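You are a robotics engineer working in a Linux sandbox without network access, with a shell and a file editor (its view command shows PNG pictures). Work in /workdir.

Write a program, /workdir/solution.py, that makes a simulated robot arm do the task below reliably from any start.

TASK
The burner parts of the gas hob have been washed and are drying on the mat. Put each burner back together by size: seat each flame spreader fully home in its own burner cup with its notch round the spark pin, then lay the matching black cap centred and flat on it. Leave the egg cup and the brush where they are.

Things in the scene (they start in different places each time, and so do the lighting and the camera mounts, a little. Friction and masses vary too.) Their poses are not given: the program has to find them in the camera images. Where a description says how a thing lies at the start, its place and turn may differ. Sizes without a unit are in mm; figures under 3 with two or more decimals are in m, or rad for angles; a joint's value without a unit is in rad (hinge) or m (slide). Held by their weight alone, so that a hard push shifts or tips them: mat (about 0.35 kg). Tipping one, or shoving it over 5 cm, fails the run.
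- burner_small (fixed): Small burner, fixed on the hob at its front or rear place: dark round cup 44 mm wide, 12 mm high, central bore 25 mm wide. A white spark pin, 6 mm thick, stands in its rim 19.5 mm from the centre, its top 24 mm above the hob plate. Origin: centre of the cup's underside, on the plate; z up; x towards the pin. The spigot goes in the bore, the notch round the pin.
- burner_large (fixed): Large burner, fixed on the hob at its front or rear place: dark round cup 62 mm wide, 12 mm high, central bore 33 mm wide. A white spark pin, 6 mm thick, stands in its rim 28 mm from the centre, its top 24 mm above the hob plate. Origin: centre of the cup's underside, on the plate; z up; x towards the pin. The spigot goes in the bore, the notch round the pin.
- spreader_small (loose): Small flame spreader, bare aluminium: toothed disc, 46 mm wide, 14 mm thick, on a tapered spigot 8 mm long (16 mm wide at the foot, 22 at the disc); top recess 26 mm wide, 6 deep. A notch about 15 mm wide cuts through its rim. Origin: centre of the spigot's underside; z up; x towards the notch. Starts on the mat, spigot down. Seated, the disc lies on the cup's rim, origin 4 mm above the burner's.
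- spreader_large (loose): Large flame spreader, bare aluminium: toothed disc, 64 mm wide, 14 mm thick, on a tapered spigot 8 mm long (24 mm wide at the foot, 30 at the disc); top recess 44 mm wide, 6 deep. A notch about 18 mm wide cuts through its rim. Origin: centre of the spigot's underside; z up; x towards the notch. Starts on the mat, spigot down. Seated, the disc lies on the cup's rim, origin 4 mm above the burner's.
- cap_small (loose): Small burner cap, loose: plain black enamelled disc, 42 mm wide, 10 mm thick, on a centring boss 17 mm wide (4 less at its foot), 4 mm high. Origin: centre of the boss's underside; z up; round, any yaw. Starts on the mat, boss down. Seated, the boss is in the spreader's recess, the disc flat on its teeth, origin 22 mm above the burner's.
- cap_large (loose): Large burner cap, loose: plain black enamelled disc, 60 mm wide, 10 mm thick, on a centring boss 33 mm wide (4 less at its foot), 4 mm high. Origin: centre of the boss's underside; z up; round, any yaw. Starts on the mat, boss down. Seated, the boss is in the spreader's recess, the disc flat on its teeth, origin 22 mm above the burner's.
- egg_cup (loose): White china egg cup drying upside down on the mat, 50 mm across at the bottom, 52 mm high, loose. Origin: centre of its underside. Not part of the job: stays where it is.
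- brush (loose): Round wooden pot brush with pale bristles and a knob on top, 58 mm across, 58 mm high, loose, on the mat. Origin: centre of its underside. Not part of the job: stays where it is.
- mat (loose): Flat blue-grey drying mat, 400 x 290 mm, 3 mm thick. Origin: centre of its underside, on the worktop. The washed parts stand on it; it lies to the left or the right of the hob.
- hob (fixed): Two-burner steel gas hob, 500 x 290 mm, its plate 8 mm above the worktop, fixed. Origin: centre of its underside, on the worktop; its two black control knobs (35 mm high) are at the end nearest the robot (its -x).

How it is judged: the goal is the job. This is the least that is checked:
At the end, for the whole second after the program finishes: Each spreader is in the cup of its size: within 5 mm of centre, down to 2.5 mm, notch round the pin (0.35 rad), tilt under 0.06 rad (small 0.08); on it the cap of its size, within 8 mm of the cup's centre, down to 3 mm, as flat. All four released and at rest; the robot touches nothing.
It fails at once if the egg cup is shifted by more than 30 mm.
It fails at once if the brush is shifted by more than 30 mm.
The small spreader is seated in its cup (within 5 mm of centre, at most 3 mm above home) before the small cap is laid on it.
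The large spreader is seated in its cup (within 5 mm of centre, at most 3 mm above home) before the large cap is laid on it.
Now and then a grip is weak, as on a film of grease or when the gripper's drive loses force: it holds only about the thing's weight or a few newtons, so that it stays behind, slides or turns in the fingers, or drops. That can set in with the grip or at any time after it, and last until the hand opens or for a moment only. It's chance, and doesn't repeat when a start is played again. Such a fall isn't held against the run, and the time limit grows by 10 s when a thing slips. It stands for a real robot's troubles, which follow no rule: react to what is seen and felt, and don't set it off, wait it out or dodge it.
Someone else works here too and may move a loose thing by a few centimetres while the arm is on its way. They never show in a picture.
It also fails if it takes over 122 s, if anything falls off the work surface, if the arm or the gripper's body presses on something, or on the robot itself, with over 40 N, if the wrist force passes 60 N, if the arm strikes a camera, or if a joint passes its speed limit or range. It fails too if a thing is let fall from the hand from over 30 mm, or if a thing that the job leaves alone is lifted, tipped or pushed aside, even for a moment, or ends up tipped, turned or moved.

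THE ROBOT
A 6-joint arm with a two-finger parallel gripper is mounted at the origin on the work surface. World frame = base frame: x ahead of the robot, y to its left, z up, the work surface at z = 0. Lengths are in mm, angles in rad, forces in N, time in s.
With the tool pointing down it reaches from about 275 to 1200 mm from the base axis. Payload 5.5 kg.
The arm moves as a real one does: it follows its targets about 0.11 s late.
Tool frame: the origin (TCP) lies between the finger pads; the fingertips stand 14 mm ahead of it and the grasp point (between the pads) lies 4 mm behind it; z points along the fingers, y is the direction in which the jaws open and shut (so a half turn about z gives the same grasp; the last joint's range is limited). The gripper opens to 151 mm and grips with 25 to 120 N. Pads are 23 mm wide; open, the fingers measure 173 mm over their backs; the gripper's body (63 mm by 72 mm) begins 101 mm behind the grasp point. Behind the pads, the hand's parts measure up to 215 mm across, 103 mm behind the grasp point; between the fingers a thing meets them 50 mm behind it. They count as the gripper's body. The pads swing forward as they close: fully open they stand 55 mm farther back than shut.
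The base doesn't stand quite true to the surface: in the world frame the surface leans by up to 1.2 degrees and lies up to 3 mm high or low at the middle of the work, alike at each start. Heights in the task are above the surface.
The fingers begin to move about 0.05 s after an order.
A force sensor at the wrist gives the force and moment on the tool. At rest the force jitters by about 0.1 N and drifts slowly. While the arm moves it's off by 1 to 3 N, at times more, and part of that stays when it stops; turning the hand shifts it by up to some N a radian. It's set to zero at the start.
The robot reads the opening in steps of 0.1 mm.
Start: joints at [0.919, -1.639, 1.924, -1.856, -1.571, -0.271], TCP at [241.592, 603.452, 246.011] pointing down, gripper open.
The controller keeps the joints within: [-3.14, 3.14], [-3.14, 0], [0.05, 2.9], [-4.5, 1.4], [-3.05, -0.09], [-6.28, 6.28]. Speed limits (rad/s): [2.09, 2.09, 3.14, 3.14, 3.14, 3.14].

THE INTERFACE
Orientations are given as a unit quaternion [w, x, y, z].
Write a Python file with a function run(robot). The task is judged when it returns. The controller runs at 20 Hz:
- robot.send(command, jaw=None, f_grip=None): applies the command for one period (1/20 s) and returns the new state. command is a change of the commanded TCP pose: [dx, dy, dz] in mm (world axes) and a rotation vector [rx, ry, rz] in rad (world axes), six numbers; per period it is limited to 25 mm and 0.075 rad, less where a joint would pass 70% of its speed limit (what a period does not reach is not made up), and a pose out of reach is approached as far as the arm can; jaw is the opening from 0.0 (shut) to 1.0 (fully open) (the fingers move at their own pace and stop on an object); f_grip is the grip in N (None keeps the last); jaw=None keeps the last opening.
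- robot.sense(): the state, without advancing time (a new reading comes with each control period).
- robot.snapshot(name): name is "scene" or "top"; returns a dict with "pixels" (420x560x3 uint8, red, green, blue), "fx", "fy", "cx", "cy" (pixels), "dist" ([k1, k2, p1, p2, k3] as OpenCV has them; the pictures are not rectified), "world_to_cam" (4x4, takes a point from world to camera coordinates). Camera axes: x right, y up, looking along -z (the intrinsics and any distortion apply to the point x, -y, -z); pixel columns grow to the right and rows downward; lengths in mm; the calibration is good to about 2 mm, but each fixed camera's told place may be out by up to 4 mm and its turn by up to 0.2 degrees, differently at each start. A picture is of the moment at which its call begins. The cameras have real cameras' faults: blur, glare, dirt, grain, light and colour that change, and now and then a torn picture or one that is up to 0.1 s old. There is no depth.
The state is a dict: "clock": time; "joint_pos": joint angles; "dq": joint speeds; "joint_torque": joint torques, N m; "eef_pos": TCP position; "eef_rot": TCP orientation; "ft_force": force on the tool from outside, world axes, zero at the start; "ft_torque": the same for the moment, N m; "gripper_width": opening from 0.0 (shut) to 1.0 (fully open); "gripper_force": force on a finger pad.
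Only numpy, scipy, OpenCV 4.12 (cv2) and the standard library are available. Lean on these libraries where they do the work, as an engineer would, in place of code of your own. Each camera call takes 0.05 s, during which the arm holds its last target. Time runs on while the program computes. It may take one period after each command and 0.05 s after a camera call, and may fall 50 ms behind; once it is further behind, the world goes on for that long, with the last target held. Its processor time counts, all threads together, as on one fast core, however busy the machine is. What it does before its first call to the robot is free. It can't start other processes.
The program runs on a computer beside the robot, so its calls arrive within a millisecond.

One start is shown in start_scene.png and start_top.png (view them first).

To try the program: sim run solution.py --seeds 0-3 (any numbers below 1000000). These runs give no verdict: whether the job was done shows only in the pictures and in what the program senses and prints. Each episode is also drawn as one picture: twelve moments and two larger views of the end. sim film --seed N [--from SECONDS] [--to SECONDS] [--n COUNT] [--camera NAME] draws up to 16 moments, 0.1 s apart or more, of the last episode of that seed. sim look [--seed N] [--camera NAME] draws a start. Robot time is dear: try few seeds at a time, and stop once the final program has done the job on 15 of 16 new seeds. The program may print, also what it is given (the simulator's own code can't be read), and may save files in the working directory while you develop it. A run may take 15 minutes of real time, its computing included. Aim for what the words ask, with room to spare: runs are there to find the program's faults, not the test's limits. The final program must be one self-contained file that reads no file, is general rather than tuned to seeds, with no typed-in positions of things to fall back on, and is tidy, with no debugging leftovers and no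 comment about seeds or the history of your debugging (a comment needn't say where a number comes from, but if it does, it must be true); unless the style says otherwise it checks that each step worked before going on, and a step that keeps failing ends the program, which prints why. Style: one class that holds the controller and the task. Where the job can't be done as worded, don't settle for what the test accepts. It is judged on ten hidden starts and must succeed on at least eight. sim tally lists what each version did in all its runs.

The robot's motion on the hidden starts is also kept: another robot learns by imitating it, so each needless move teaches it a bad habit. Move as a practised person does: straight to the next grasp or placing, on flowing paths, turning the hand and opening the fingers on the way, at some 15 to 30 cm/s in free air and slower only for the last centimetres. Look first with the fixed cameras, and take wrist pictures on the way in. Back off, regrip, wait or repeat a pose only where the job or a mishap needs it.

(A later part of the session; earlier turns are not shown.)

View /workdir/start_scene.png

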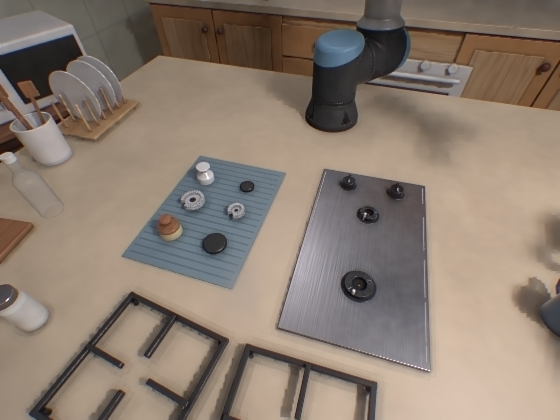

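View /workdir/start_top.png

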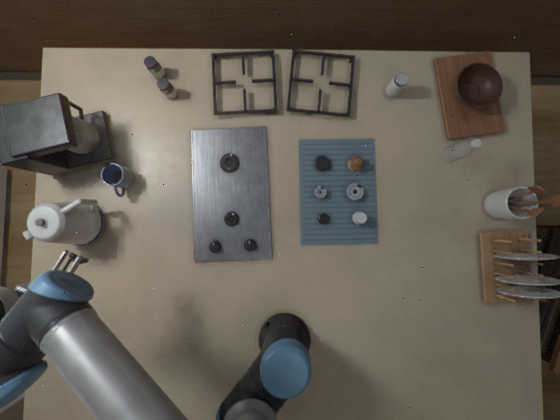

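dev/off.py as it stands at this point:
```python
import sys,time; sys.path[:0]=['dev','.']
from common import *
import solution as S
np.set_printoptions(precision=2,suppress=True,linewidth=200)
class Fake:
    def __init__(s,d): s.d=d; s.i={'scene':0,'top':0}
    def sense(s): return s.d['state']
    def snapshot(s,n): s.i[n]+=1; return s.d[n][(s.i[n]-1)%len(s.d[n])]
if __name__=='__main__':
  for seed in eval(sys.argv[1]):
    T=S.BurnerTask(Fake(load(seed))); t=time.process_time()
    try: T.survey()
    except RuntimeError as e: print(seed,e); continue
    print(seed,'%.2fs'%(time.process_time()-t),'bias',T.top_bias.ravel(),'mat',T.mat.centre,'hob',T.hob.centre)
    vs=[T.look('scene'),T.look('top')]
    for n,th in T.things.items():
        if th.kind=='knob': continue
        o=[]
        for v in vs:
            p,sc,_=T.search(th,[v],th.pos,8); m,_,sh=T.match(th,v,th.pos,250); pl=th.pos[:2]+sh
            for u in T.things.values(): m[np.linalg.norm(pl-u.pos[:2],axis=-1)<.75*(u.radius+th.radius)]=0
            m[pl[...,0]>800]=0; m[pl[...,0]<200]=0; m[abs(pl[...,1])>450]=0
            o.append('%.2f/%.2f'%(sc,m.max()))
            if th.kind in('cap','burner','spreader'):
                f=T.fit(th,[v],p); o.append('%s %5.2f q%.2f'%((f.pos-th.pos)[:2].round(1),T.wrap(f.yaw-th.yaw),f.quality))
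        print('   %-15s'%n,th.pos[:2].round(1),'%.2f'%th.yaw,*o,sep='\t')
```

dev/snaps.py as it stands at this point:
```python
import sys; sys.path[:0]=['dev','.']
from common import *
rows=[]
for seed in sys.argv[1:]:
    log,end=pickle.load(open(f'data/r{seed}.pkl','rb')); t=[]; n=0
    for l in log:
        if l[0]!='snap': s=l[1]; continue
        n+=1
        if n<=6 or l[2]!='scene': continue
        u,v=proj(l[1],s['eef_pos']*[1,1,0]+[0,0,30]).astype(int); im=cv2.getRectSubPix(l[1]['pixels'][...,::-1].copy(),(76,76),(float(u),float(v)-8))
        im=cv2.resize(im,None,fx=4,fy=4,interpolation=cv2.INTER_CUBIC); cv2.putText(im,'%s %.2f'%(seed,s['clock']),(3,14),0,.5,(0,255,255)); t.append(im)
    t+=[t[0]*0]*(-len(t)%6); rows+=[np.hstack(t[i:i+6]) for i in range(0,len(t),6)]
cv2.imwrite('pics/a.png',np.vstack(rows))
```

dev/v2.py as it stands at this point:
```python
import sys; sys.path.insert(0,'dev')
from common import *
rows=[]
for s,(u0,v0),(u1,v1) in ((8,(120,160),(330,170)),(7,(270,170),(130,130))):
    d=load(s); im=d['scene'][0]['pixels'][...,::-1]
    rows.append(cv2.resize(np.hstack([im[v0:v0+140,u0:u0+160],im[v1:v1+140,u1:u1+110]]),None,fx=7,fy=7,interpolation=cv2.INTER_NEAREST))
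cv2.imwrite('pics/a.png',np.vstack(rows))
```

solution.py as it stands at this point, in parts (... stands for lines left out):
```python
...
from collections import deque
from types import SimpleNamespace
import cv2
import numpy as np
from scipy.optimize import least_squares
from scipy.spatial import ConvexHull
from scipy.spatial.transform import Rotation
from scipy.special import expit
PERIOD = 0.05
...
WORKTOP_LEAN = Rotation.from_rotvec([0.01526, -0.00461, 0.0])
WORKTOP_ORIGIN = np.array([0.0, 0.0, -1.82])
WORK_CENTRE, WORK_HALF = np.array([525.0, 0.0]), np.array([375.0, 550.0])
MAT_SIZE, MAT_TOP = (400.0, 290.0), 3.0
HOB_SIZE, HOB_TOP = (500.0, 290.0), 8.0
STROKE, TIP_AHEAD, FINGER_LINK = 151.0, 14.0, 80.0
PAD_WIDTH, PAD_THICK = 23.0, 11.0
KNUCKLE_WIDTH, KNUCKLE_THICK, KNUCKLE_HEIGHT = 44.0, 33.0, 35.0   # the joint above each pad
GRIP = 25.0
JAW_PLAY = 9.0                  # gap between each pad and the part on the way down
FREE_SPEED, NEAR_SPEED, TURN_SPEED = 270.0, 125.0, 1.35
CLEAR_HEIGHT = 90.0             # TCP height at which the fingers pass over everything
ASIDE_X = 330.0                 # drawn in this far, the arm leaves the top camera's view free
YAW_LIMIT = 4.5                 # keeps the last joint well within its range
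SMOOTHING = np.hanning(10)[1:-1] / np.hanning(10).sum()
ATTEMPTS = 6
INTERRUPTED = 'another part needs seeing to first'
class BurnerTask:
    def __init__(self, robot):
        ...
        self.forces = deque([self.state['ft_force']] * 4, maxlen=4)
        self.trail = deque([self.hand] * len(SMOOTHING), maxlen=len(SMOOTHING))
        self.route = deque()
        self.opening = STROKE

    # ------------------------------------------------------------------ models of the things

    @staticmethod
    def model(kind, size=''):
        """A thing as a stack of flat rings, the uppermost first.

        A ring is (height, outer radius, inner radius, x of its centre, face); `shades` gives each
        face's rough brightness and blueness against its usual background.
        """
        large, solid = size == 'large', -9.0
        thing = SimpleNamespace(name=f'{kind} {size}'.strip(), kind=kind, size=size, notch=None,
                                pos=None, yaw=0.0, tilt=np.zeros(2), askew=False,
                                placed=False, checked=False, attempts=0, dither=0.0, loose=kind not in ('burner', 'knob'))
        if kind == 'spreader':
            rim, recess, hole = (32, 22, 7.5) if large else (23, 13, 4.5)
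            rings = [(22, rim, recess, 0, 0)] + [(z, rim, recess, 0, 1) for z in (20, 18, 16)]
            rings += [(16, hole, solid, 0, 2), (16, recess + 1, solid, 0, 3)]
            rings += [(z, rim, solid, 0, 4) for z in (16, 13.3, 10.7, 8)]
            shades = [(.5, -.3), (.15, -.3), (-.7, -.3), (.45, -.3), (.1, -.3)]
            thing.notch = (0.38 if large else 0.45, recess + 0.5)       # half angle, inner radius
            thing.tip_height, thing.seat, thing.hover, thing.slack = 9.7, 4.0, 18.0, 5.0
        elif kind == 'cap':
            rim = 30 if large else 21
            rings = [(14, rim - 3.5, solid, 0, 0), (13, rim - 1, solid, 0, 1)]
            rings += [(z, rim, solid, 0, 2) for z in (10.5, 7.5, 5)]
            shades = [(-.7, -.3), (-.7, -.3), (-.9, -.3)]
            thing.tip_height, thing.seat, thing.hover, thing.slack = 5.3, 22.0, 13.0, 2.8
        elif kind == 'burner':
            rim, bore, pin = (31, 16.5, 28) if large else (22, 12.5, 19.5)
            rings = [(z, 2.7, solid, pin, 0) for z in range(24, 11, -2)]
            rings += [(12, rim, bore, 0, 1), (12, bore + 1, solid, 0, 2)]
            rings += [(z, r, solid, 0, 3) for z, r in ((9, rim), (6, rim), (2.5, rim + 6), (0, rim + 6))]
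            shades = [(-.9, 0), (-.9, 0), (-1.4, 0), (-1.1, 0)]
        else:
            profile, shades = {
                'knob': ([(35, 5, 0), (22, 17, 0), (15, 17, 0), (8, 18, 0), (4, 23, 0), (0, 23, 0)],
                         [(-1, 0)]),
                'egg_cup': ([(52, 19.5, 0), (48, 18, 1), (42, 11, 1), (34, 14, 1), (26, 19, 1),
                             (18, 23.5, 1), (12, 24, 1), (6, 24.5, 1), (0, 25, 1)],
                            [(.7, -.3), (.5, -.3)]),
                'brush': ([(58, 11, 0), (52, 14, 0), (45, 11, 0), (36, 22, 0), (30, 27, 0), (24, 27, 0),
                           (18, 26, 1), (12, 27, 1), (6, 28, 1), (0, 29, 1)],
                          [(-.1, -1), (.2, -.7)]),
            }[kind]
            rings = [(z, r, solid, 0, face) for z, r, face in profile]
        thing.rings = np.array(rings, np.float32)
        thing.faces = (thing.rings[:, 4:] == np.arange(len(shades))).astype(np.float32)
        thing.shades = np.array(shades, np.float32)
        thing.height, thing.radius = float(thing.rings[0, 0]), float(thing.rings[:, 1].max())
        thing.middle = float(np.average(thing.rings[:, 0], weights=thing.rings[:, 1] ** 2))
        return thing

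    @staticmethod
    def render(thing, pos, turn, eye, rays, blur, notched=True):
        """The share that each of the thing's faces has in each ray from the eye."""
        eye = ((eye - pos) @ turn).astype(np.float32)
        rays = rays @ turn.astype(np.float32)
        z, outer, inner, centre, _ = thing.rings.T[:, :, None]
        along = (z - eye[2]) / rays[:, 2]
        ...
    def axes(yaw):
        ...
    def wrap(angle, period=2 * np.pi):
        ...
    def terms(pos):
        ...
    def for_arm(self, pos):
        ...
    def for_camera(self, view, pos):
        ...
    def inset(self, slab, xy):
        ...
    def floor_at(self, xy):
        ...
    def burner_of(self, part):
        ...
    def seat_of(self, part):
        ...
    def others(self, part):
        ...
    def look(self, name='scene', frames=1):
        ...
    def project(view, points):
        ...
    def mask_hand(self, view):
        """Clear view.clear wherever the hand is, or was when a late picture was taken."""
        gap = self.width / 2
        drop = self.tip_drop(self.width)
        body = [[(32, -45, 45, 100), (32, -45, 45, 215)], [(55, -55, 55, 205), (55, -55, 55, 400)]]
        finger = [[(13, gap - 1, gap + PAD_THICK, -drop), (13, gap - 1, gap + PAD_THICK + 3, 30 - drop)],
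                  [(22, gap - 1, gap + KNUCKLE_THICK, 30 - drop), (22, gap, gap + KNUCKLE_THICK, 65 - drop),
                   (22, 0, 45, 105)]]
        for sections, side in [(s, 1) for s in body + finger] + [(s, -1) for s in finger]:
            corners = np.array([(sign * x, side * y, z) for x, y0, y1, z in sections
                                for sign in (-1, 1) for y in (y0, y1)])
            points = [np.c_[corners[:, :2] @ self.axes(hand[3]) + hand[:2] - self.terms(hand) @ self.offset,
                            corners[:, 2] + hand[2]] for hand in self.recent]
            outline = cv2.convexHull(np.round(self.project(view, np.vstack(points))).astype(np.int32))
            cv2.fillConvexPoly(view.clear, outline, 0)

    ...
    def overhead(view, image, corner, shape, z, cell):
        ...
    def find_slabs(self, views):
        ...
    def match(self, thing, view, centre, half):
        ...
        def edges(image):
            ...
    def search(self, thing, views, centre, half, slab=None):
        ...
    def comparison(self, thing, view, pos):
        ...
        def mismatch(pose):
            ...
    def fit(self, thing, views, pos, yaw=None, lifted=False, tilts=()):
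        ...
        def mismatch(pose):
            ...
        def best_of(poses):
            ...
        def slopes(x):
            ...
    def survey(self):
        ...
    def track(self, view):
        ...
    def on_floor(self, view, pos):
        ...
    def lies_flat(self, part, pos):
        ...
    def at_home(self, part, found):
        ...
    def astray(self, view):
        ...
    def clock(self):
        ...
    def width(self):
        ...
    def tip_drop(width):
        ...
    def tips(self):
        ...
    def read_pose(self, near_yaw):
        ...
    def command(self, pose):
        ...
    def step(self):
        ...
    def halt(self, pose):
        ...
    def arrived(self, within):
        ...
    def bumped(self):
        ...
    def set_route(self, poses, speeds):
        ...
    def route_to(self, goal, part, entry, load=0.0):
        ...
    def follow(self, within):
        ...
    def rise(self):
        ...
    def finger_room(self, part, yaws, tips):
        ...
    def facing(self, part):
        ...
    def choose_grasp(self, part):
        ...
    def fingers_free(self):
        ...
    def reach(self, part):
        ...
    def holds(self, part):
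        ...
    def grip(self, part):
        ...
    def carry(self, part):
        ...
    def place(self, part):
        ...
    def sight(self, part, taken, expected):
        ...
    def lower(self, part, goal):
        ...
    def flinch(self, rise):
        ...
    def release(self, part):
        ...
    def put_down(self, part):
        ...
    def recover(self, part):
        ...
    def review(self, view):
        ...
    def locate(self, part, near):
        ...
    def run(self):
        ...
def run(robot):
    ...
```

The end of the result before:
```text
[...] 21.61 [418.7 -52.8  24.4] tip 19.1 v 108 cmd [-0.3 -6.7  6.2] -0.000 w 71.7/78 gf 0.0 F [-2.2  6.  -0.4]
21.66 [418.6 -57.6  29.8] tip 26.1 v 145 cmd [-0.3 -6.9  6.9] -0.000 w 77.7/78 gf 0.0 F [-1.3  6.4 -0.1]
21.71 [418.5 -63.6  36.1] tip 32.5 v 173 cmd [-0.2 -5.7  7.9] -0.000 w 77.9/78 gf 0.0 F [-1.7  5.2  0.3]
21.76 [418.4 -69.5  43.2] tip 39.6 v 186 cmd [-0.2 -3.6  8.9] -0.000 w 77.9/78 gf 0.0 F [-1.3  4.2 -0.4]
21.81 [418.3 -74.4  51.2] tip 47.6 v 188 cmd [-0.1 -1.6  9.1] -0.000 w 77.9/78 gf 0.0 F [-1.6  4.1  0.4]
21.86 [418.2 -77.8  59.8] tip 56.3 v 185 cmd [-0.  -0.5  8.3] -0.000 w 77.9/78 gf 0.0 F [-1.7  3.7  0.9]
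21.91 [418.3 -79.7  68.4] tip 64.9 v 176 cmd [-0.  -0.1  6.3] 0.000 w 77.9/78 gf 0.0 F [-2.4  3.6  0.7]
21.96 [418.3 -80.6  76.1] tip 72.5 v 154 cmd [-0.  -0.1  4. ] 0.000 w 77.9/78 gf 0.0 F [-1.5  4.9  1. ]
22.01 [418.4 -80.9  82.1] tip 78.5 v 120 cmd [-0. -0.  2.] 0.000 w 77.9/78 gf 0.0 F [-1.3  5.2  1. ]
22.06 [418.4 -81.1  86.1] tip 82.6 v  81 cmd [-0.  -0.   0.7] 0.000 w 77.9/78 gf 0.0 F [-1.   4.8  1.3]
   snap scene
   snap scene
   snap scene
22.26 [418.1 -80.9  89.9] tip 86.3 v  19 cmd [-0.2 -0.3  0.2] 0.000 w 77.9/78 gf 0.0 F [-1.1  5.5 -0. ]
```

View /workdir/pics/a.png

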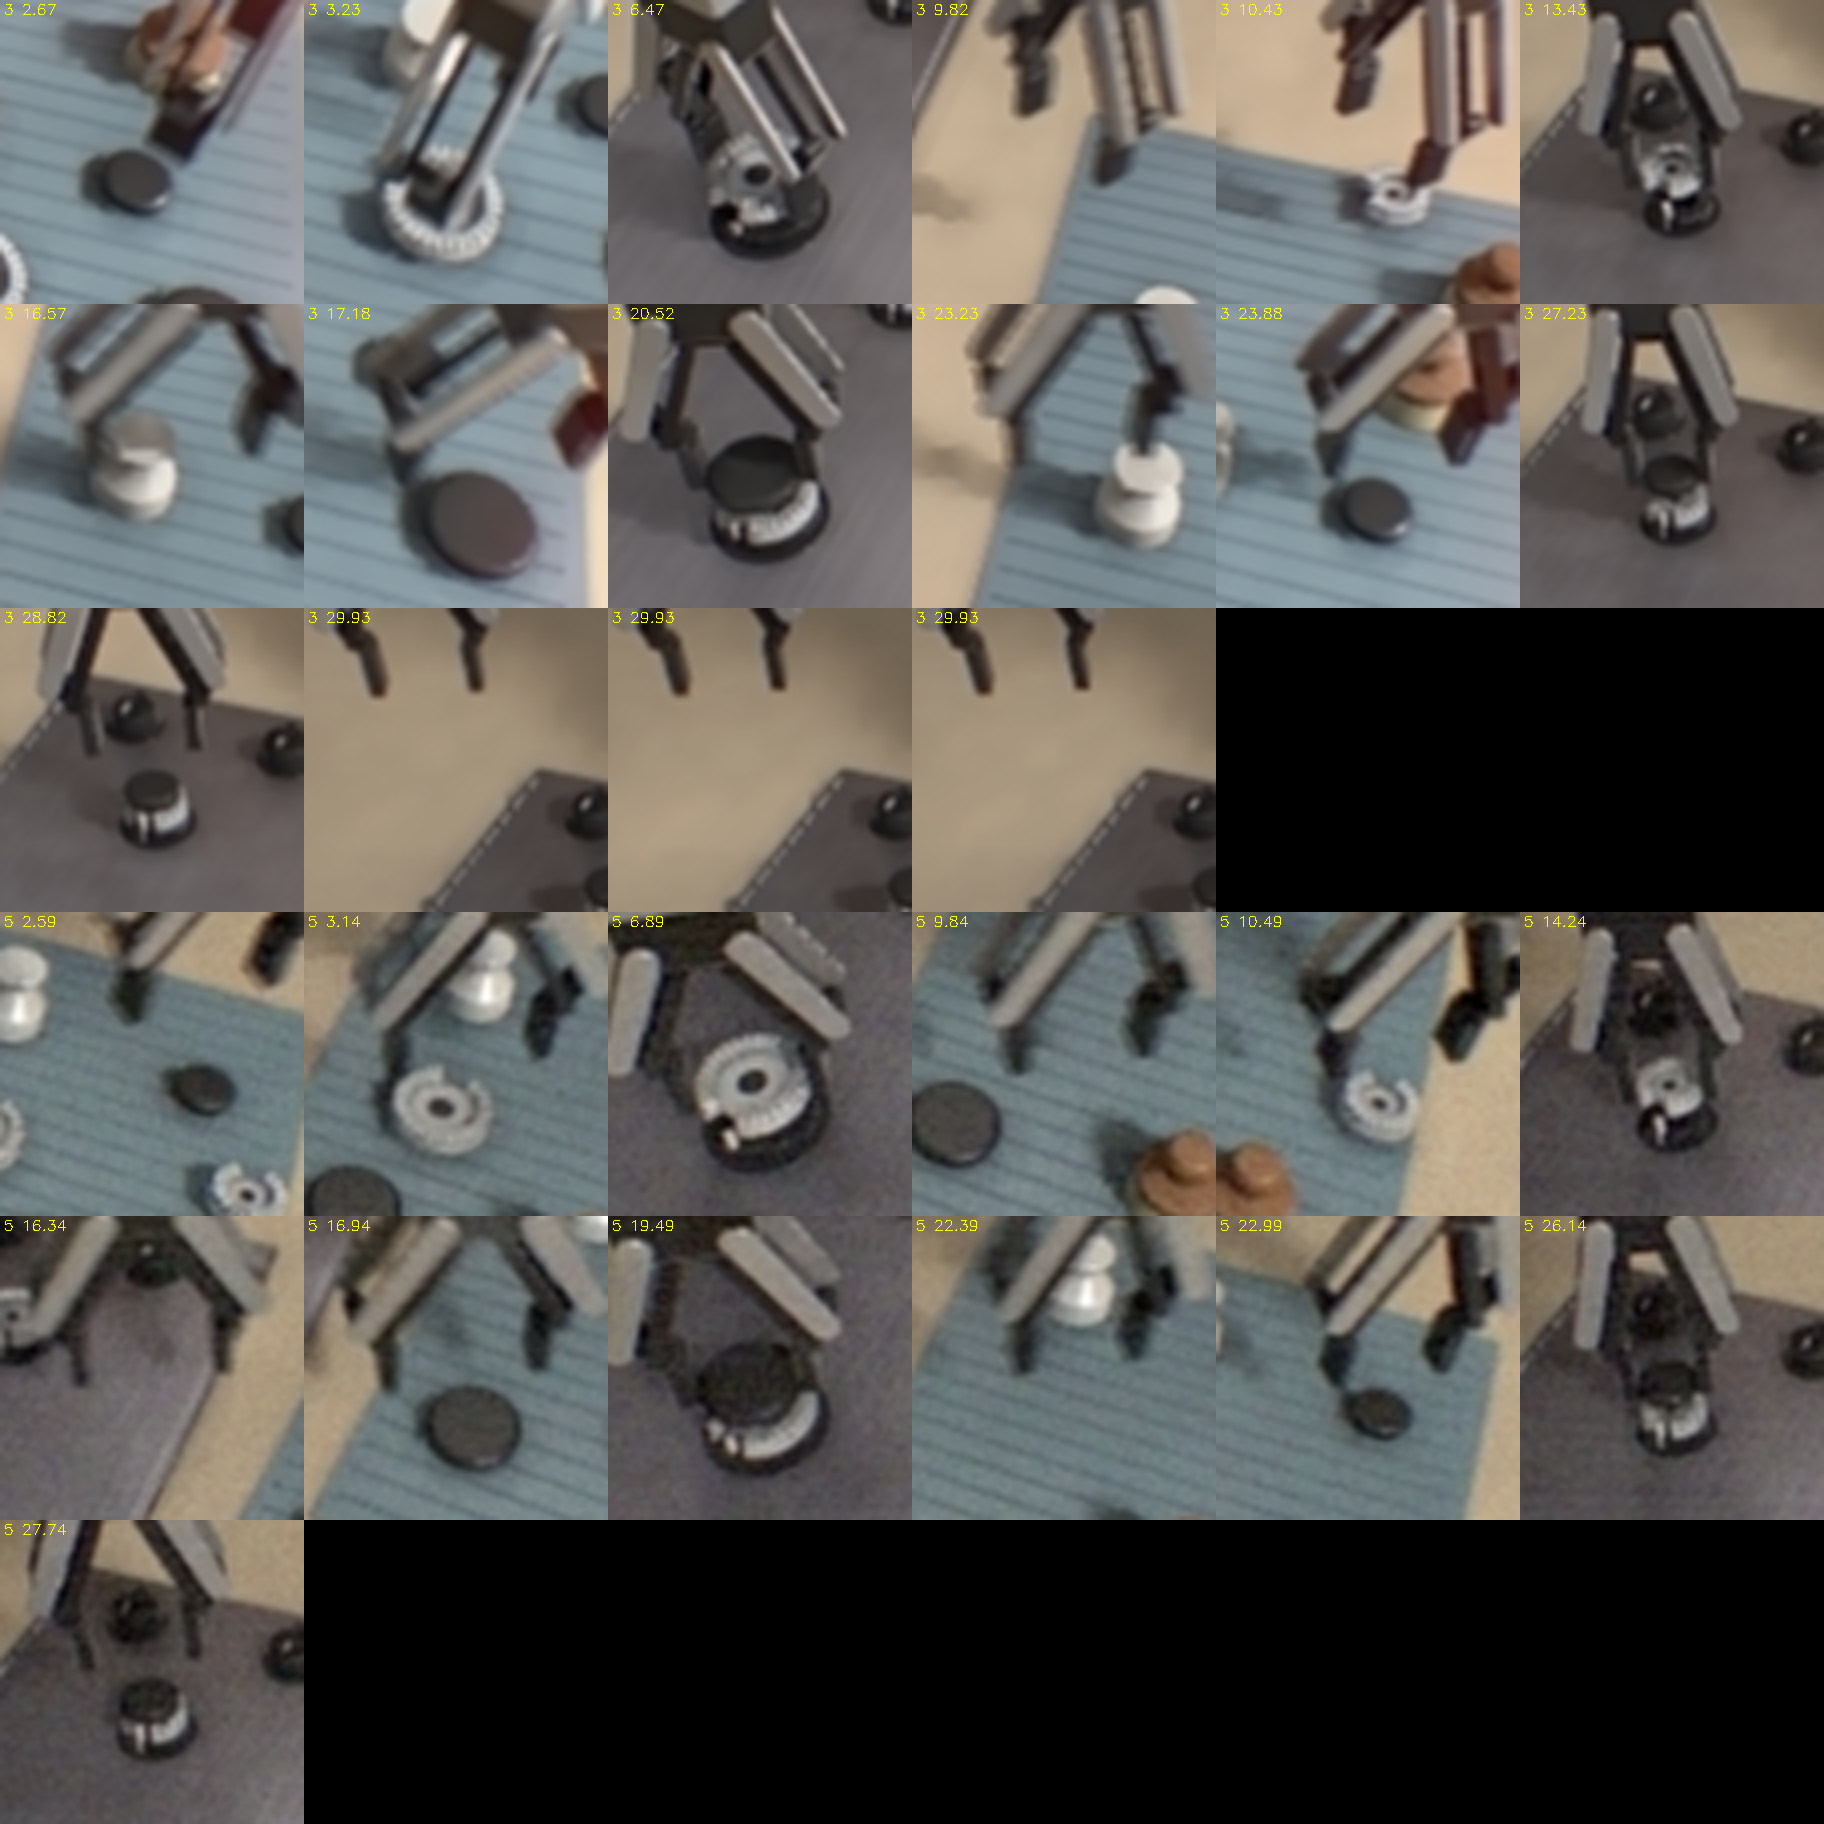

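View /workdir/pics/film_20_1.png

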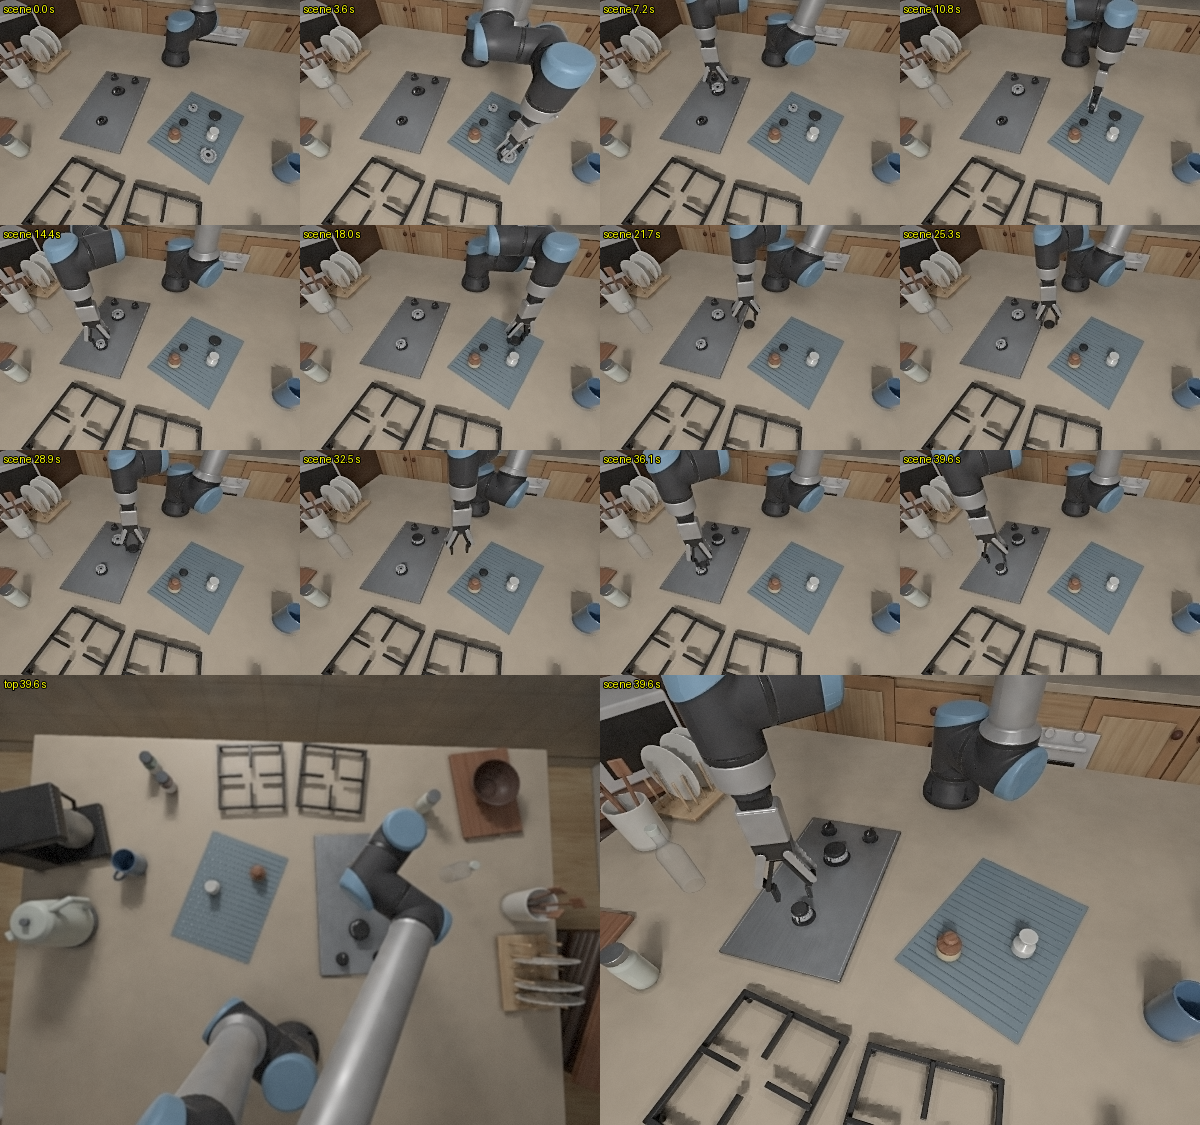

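```bash
cd /workdir; cat > dev/hov.py <<'E'
from off import *
import glob,re
def cases(seed):
    log,end=pickle.load(open(f'data/r{seed}.pkl','rb'))
    sn=[l[1] for l in log if l[0]=='snap']
    F=Fake(dict(state=log[0][1],scene=sn[:3],top=sn[3:6])); T=S.BurnerTask(F); T.survey(); out=[]; hist=[]
    def setstate(h):
        for s in h[-3:]: T.state=s; T.hand=T.read_pose(T.hand[3]); T.recent.append(T.hand)
    def viewat(h,snap):
        setstate(h); F.d['scene']=[snap]; return T.look()
    ev=[]
    for l in log:
        if l[0]=='snap': ev.append(('snap',list(hist[-3:]),l[1],l[2]))
        else: hist.append(l[1]); ev.append(('s',l[1],l[3] if l[0]=='send' else 1))
    for i,e in enumerate(ev):
        if e[0]=='snap' and e[1][-1]['gripper_force']>5:
            w=e[1][-1]['gripper_width']*151; name=min({'spreader_large':63.7,'spreader_small':45.7,'cap_large':58,'cap_small':40.5}.items(),key=lambda k:abs(k[1]-w))[0]
            j=next(k for k in range(i,len(ev)) if ev[k][0]=='s' and ev[k][2]>0); setstate([ev[j][1]]); fin=T.hand
            part=T.things[name]; seat=T.seat_of(part)
            if np.linalg.norm(fin[:2]-seat[:2])>15: continue
            aft=[x for x in ev[j:] if x[0]=='snap' and x[3]=='scene'][:2]; fs=[]
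            for x in aft:
                v=viewat(x[1],x[2]); fs.append(T.fit(part,[v],seat,T.burner_of(part).yaw))
            if not fs: continue
            f=max(fs,key=lambda f:f.quality); v=viewat(e[1],e[2]); h=T.hand
            out.append(S.SimpleNamespace(seed=seed,T=T,name=name,part=part,view=v,hand=h,width=w,truth=f.pos+(h-fin)[:3],yaw=f.yaw+(h-fin)[3],after=f.pos-seat,raw=e[2],hist=e[1]))
    return out
if __name__=='__main__':
    ims=[]
    for seed in eval(sys.argv[1]):
        for c in cases(seed):
            T=c.T; e=np.r_[T.seat_of(c.part)[:2],c.truth[2]]; p,sc,iv=T.search(c.part,[c.view],e,12); f=T.fit(c.part,[c.view],p,T.burner_of(c.part).yaw)
            print(seed,'%-15s w %.1f face %.2f'%(c.name,c.width,T.wrap(c.hand[3]-T.facing(c.part),np.pi)),'inview %.2f sc %.2f'%(iv,sc),'search',(p-c.truth)[:2],'fit',(f.pos-c.truth)[:2],'%.2f q %.2f'%(f.yaw-c.yaw,f.quality),'after',c.after[:2])
            u=T.project(c.view,c.truth+[0,0,15]); im=c.raw['pixels'][...,::-1].astype(np.float32); im=im*1.5; im[c.view.clear==0]+=(0,0,40)
            im=cv2.resize(cv2.getRectSubPix(np.clip(im,0,255).astype(np.uint8),(44,44),tuple(map(float,u))),None,fx=7,fy=7,interpolation=cv2.INTER_CUBIC)
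            a=np.arange(0,6.3,.15)
            for q,col in ((c.truth,(0,255,0)),(f.pos,(255,0,255))):
                z,r=c.part.rings[0,:2]
                for x in (T.project(c.view,q+np.c_[r*np.cos(a),r*np.sin(a),a*0+z])-u+22)*7: cv2.circle(im,tuple(x.astype(int)),1,col,-1)
            cv2.putText(im,str(seed),(3,14),0,.5,(0,255,255)); ims.append(im)
    ims+=[ims[0]*0]*(-len(ims)%6); cv2.imwrite('pics/a.png',np.vstack([np.hstack(ims[i:i+6]) for i in range(0,len(ims),6)]))
E
python3 dev/hov.py "range(6)"
```

View /workdir/pics/a.png

```text
0 spreader_large  w 63.3 face 0.16 inview 0.68 sc 0.61 search [-0.21  0.47] fit [-0.03 -0.54] 0.03 q 0.52 after [-0.19  0.65]
0 spreader_small  w 44.8 face 0.12 inview 0.69 sc 0.61 search [-1.21 -0.52] fit [-0.39 -0.93] 0.04 q 0.50 after [-0.19  0.92]
0 cap_large       w 57.9 face 0.41 inview 0.51 sc 0.44 search [-0.4   0.92] fit [-0.28  0.06] -0.00 q 0.38 after [-0.01  0.11]
0 cap_small       w 39.5 face 0.32 inview 0.47 sc 0.46 search [ 2.6  -7.99] fit [ 0.87 -0.75] -0.00 q 0.52 after [-0.93  0.39]
1 spreader_large  w 63.8 face -0.24 inview 0.74 sc 0.54 search [0.75 0.72] fit [-1.22  0.26] 0.00 q 0.66 after [ 0.73 -0.57]
1 spreader_small  w 45.0 face -0.29 inview 0.66 sc 0.58 search [0.38 0.74] fit [-0.46  0.23] -0.01 q 0.61 after [ 0.31 -0.19]
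1 cap_large       w 57.7 face -0.20 inview 0.62 sc 0.61 search [2.09 1.2 ] fit [ 0.88 -0.13] 0.00 q 0.63 after [-1.05 -0.02]
1 cap_small       w 39.5 face -0.32 inview 0.50 sc 0.64 search [ 0.99 -1.62] fit [0.94 0.05] 0.00 q 0.59 after [-0.88 -0.79]
2 spreader_large  w 63.5 face 0.19 inview 0.72 sc 0.54 search [-1.93  0.08] fit [-0.7  -0.43] 0.00 q 0.58 after [0.06 0.35]
2 spreader_small  w 44.9 face -0.29 inview 0.53 sc 0.49 search [0.69 0.51] fit [ 0.7  -0.88] 0.06 q 0.46 after [-0.71  0.77]
2 cap_large       w 57.7 face -0.17 inview 0.59 sc 0.64 search [ 3.06 -1.96] fit [0.86 0.11] -0.00 q 0.46 after [-0.97 -0.41]
2 cap_small       w 39.5 face -0.30 inview 0.43 sc 0.47 search [-2.14  0.91] fit [-0.91  2.04] -0.00 q 0.39 after [0.1 0.4]
3 spreader_large  w 63.0 face -0.99 inview 0.32 sc 0.28 search [2.13 1.5 ] fit [1.86 2.31] -0.05 q 0.38 after [-0.71 -1.1 ]
3 spreader_small  w 44.8 face -0.14 inview 0.74 sc 0.54 search [-0.19  0.02] fit [-0.03  0.04] 0.01 q 0.61 after [-0.11  0.11]
3 cap_large       w 57.7 face -0.32 inview 0.57 sc 0.77 search [1.41 1.15] fit [0.77 1.37] 0.00 q 0.61 after [-0.66 -1.55]
3 cap_small       w 39.5 face -0.11 inview 0.59 sc 0.76 search [2.43 1.67] fit [2.88 1.77] 0.00 q 0.60 after [-3.24 -1.72]
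4 spreader_large  w 63.7 face 0.34 inview 0.68 sc 0.60 search [-1.31 -0.  ] fit [-0.1  -0.71] 0.00 q 0.50 after [-0.18  0.73]
4 spreader_small  w 44.8 face 0.08 inview 0.66 sc 0.53 search [0.49 0.12] fit [-0.07 -0.19] -0.01 q 0.47 after [-0.02  0.25]
4 cap_large       w 57.9 face 0.01 inview 0.66 sc 0.63 search [ 3.32 -2.88] fit [ 0.6  -0.19] -0.00 q 0.53 after [-1.01  0.14]
4 cap_small       w 39.5 face 0.06 inview 0.53 sc 0.66 search [ 1.86 -0.8 ] fit [ 1.35 -0.83] -0.00 q 0.29 after [-1.61  0.67]
5 spreader_large  w 63.8 face -0.27 inview 0.70 sc 0.59 search [0.63 0.57] fit [-0.33 -0.07] 0.00 q 0.61 after [ 0.17 -0.16]
5 spreader_small  w 44.8 face -0.15 inview 0.69 sc 0.45 search [0.81 0.51] fit [-0.16 -0.07] 0.00 q 0.60 after [ 0.08 -0.22]
5 cap_large       w 57.9 face -0.32 inview 0.53 sc 0.69 search [0.82 0.52] fit [0.15 1.1 ] 0.00 q 0.30 after [-0.42 -1.04]
5 cap_small       w 39.5 face -0.08 inview 0.57 sc 0.69 search [1.3  1.14] fit [1.14 1.06] 0.00 q 0.44 after [-1.37 -1.26]
```

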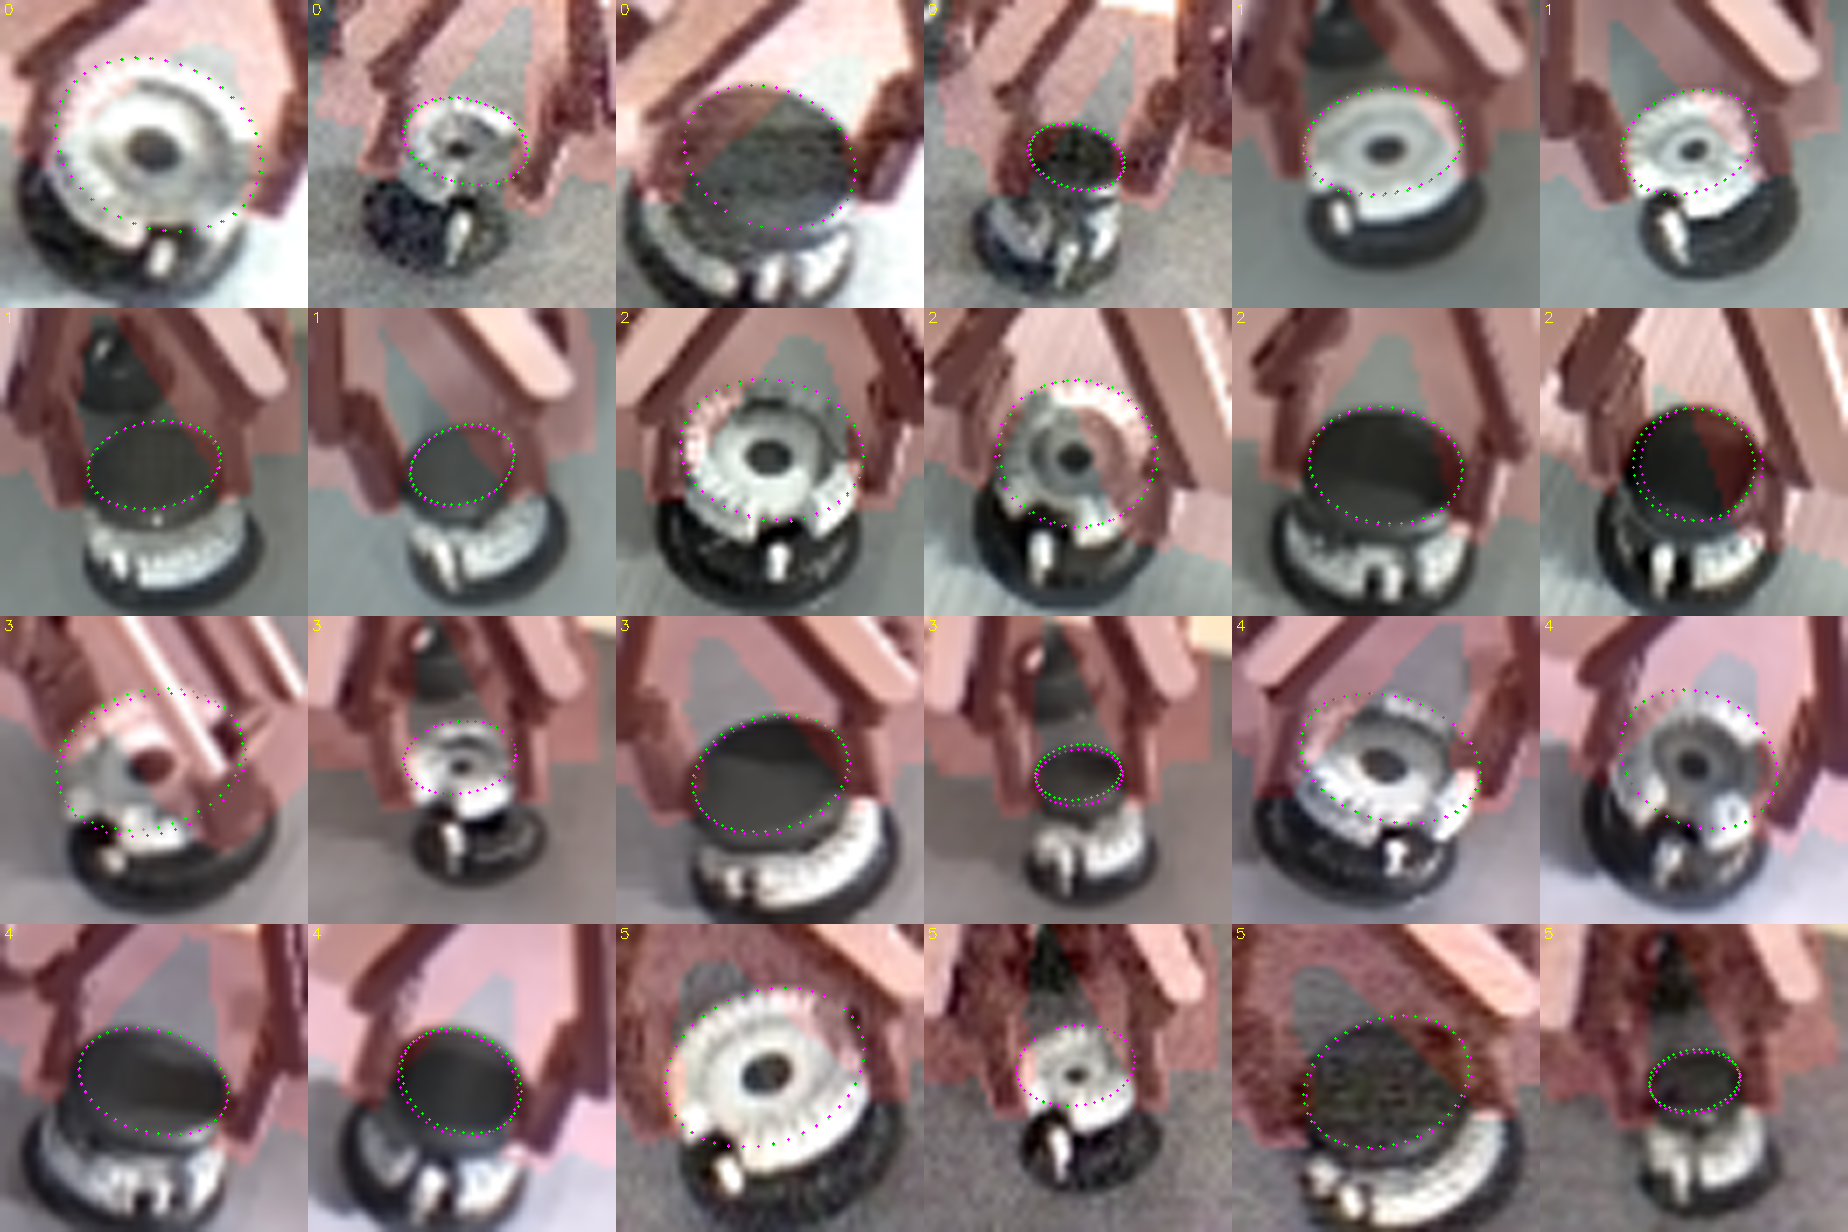

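```bash
cd /workdir; python3 - <<'E'
s=open('solution.py').read()
a=s.index("        gap = self.width / 2\n"); b=s.index("    @staticmethod\n    def overhead")
s=s[:a]+'''        gap, tip = self.width / 2, -self.tip_drop(self.width)
        pieces = [      # one half of the hand; each piece spans sections (half width in x, y from, y to, z)
            [(12, gap, gap + PAD_THICK, tip), (12, gap, gap + PAD_THICK + 3, tip + 36)],
            [(14, gap + 3, gap + KNUCKLE_THICK, tip + 38), (14, gap + 3, gap + KNUCKLE_THICK, tip + 62), (14, 4, 40, 104)],
            [(22, gap + 12, gap + KNUCKLE_THICK, tip + 48), (22, gap + 12, gap + KNUCKLE_THICK, tip + 66), (22, 15, 42, 122)],
            [(22, 0, 42, 105), (32, 0, 47, 135), (32, 0, 47, 215)],
            [(52, 0, 52, 215), (55, 0, 55, 400)]]
        for sections in pieces:
            for side in (-1, 1):
                corners = np.array([(sign * x, side * y, z) for x, y0, y1, z in sections
                                    for sign in (-1, 1) for y in (y0, y1)])
                points = [np.c_[corners[:, :2] @ self.axes(hand[3]) + hand[:2] - self.terms(hand) @ self.offset,
                                corners[:, 2] + hand[2]] for hand in self.recent]
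                outline = cv2.convexHull(np.round(self.project(view, np.vstack(points))).astype(np.int32))
                cv2.fillConvexPoly(view.clear, outline, 0)

'''+s[b:]
s=s.replace("for z in (10.5, 7.5, 5)]","for z in (10.5, 7, 4)]")
open('solution.py','w').write(s)
E
python3 dev/hov.py "range(6)"
```

View /workdir/pics/a.png

```text
0 spreader_large  w 63.3 face 0.16 inview 0.81 sc 0.62 search [-0.18  0.71] fit [-0.   -0.54] 0.03 q 0.50 after [-0.17  0.66]
0 spreader_small  w 44.8 face 0.12 inview 0.77 sc 0.59 search [-1.18 -0.34] fit [-0.3  -0.85] 0.04 q 0.48 after [-0.19  0.92]
0 cap_large       w 57.9 face 0.41 inview 0.61 sc 0.47 search [ 1.82 -4.05] fit [ 1.18 -2.35] -0.00 q 0.26 after [-0.29  0.25]
0 cap_small       w 39.5 face 0.32 inview 0.58 sc 0.51 search [ 3.26 -8.22] fit [ 2.47 -2.69] -0.00 q 0.45 after [-1.19  0.59]
1 spreader_large  w 63.8 face -0.24 inview 0.83 sc 0.55 search [0.91 0.6 ] fit [-1.01  0.15] 0.00 q 0.66 after [ 0.73 -0.56]
1 spreader_small  w 45.0 face -0.29 inview 0.75 sc 0.58 search [0.73 0.77] fit [-0.41  0.23] -0.01 q 0.59 after [ 0.31 -0.19]
1 cap_large       w 57.7 face -0.20 inview 0.72 sc 0.57 search [2.73 1.02] fit [ 1.02 -0.22] 0.00 q 0.62 after [-1.94 -0.58]
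1 cap_small       w 39.5 face -0.32 inview 0.63 sc 0.59 search [ 1.37 -1.59] fit [ 1.11 -0.63] 0.00 q 0.56 after [-1.43 -0.92]
2 spreader_large  w 63.5 face 0.19 inview 0.83 sc 0.51 search [-1.52  0.3 ] fit [-0.66 -0.35] -0.00 q 0.57 after [0.06 0.35]
2 spreader_small  w 44.9 face -0.29 inview 0.70 sc 0.47 search [1.27 0.55] fit [ 0.53 -0.57] 0.04 q 0.43 after [-0.71  0.77]
2 cap_large       w 57.7 face -0.17 inview 0.69 sc 0.65 search [ 2.9  -1.52] fit [1.04 0.75] -0.00 q 0.46 after [-1.55 -0.3 ]
2 cap_small       w 39.5 face -0.30 inview 0.56 sc 0.58 search [-2.8   0.43] fit [-0.93  1.42] -0.00 q 0.51 after [0.03 0.41]
3 spreader_large  w 63.0 face -0.99 inview 0.44 sc 0.44 search [0.79 0.21] fit [-0.07 -1.02] 0.01 q 0.53 after [-0.71 -1.1 ]
3 spreader_small  w 44.8 face -0.14 inview 0.77 sc 0.55 search [-0.16  0.04] fit [-0.    0.01] 0.01 q 0.60 after [-0.1   0.11]
3 cap_large       w 57.7 face -0.32 inview 0.69 sc 0.75 search [1.91 1.37] fit [1.47 1.17] 0.00 q 0.61 after [-1.19 -2.03]
3 cap_small       w 39.5 face -0.11 inview 0.65 sc 0.74 search [3.12 1.08] fit [3.29 1.2 ] 0.00 q 0.56 after [-4.18 -1.63]
4 spreader_large  w 63.7 face 0.34 inview 0.77 sc 0.56 search [-1.16  0.27] fit [-0.12 -0.66] -0.00 q 0.49 after [-0.19  0.73]
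4 spreader_small  w 44.8 face 0.08 inview 0.83 sc 0.47 search [0.85 0.53] fit [-0.06 -0.25] -0.01 q 0.45 after [-0.02  0.25]
4 cap_large       w 57.9 face 0.01 inview 0.74 sc 0.64 search [ 3.72 -3.11] fit [ 1.08 -0.26] -0.00 q 0.51 after [-1.73  0.38]
4 cap_small       w 39.5 face 0.06 inview 0.70 sc 0.68 search [ 1.63 -0.35] fit [ 1.61 -0.23] -0.00 q 0.40 after [-1.95  0.78]
5 spreader_large  w 63.8 face -0.27 inview 0.78 sc 0.57 search [0.87 0.56] fit [-0.27 -0.04] 0.00 q 0.60 after [ 0.17 -0.16]
5 spreader_small  w 44.8 face -0.15 inview 0.77 sc 0.47 search [0.93 0.42] fit [-0.15 -0.04] 0.00 q 0.58 after [ 0.08 -0.21]
5 cap_large       w 57.9 face -0.32 inview 0.64 sc 0.67 search [1.01 0.66] fit [0.45 0.84] 0.00 q 0.29 after [-0.86 -1.55]
5 cap_small       w 39.5 face -0.08 inview 0.65 sc 0.68 search [1.56 0.57] fit [1.98 0.68] 0.00 q 0.42 after [-1.95 -1.49]
```

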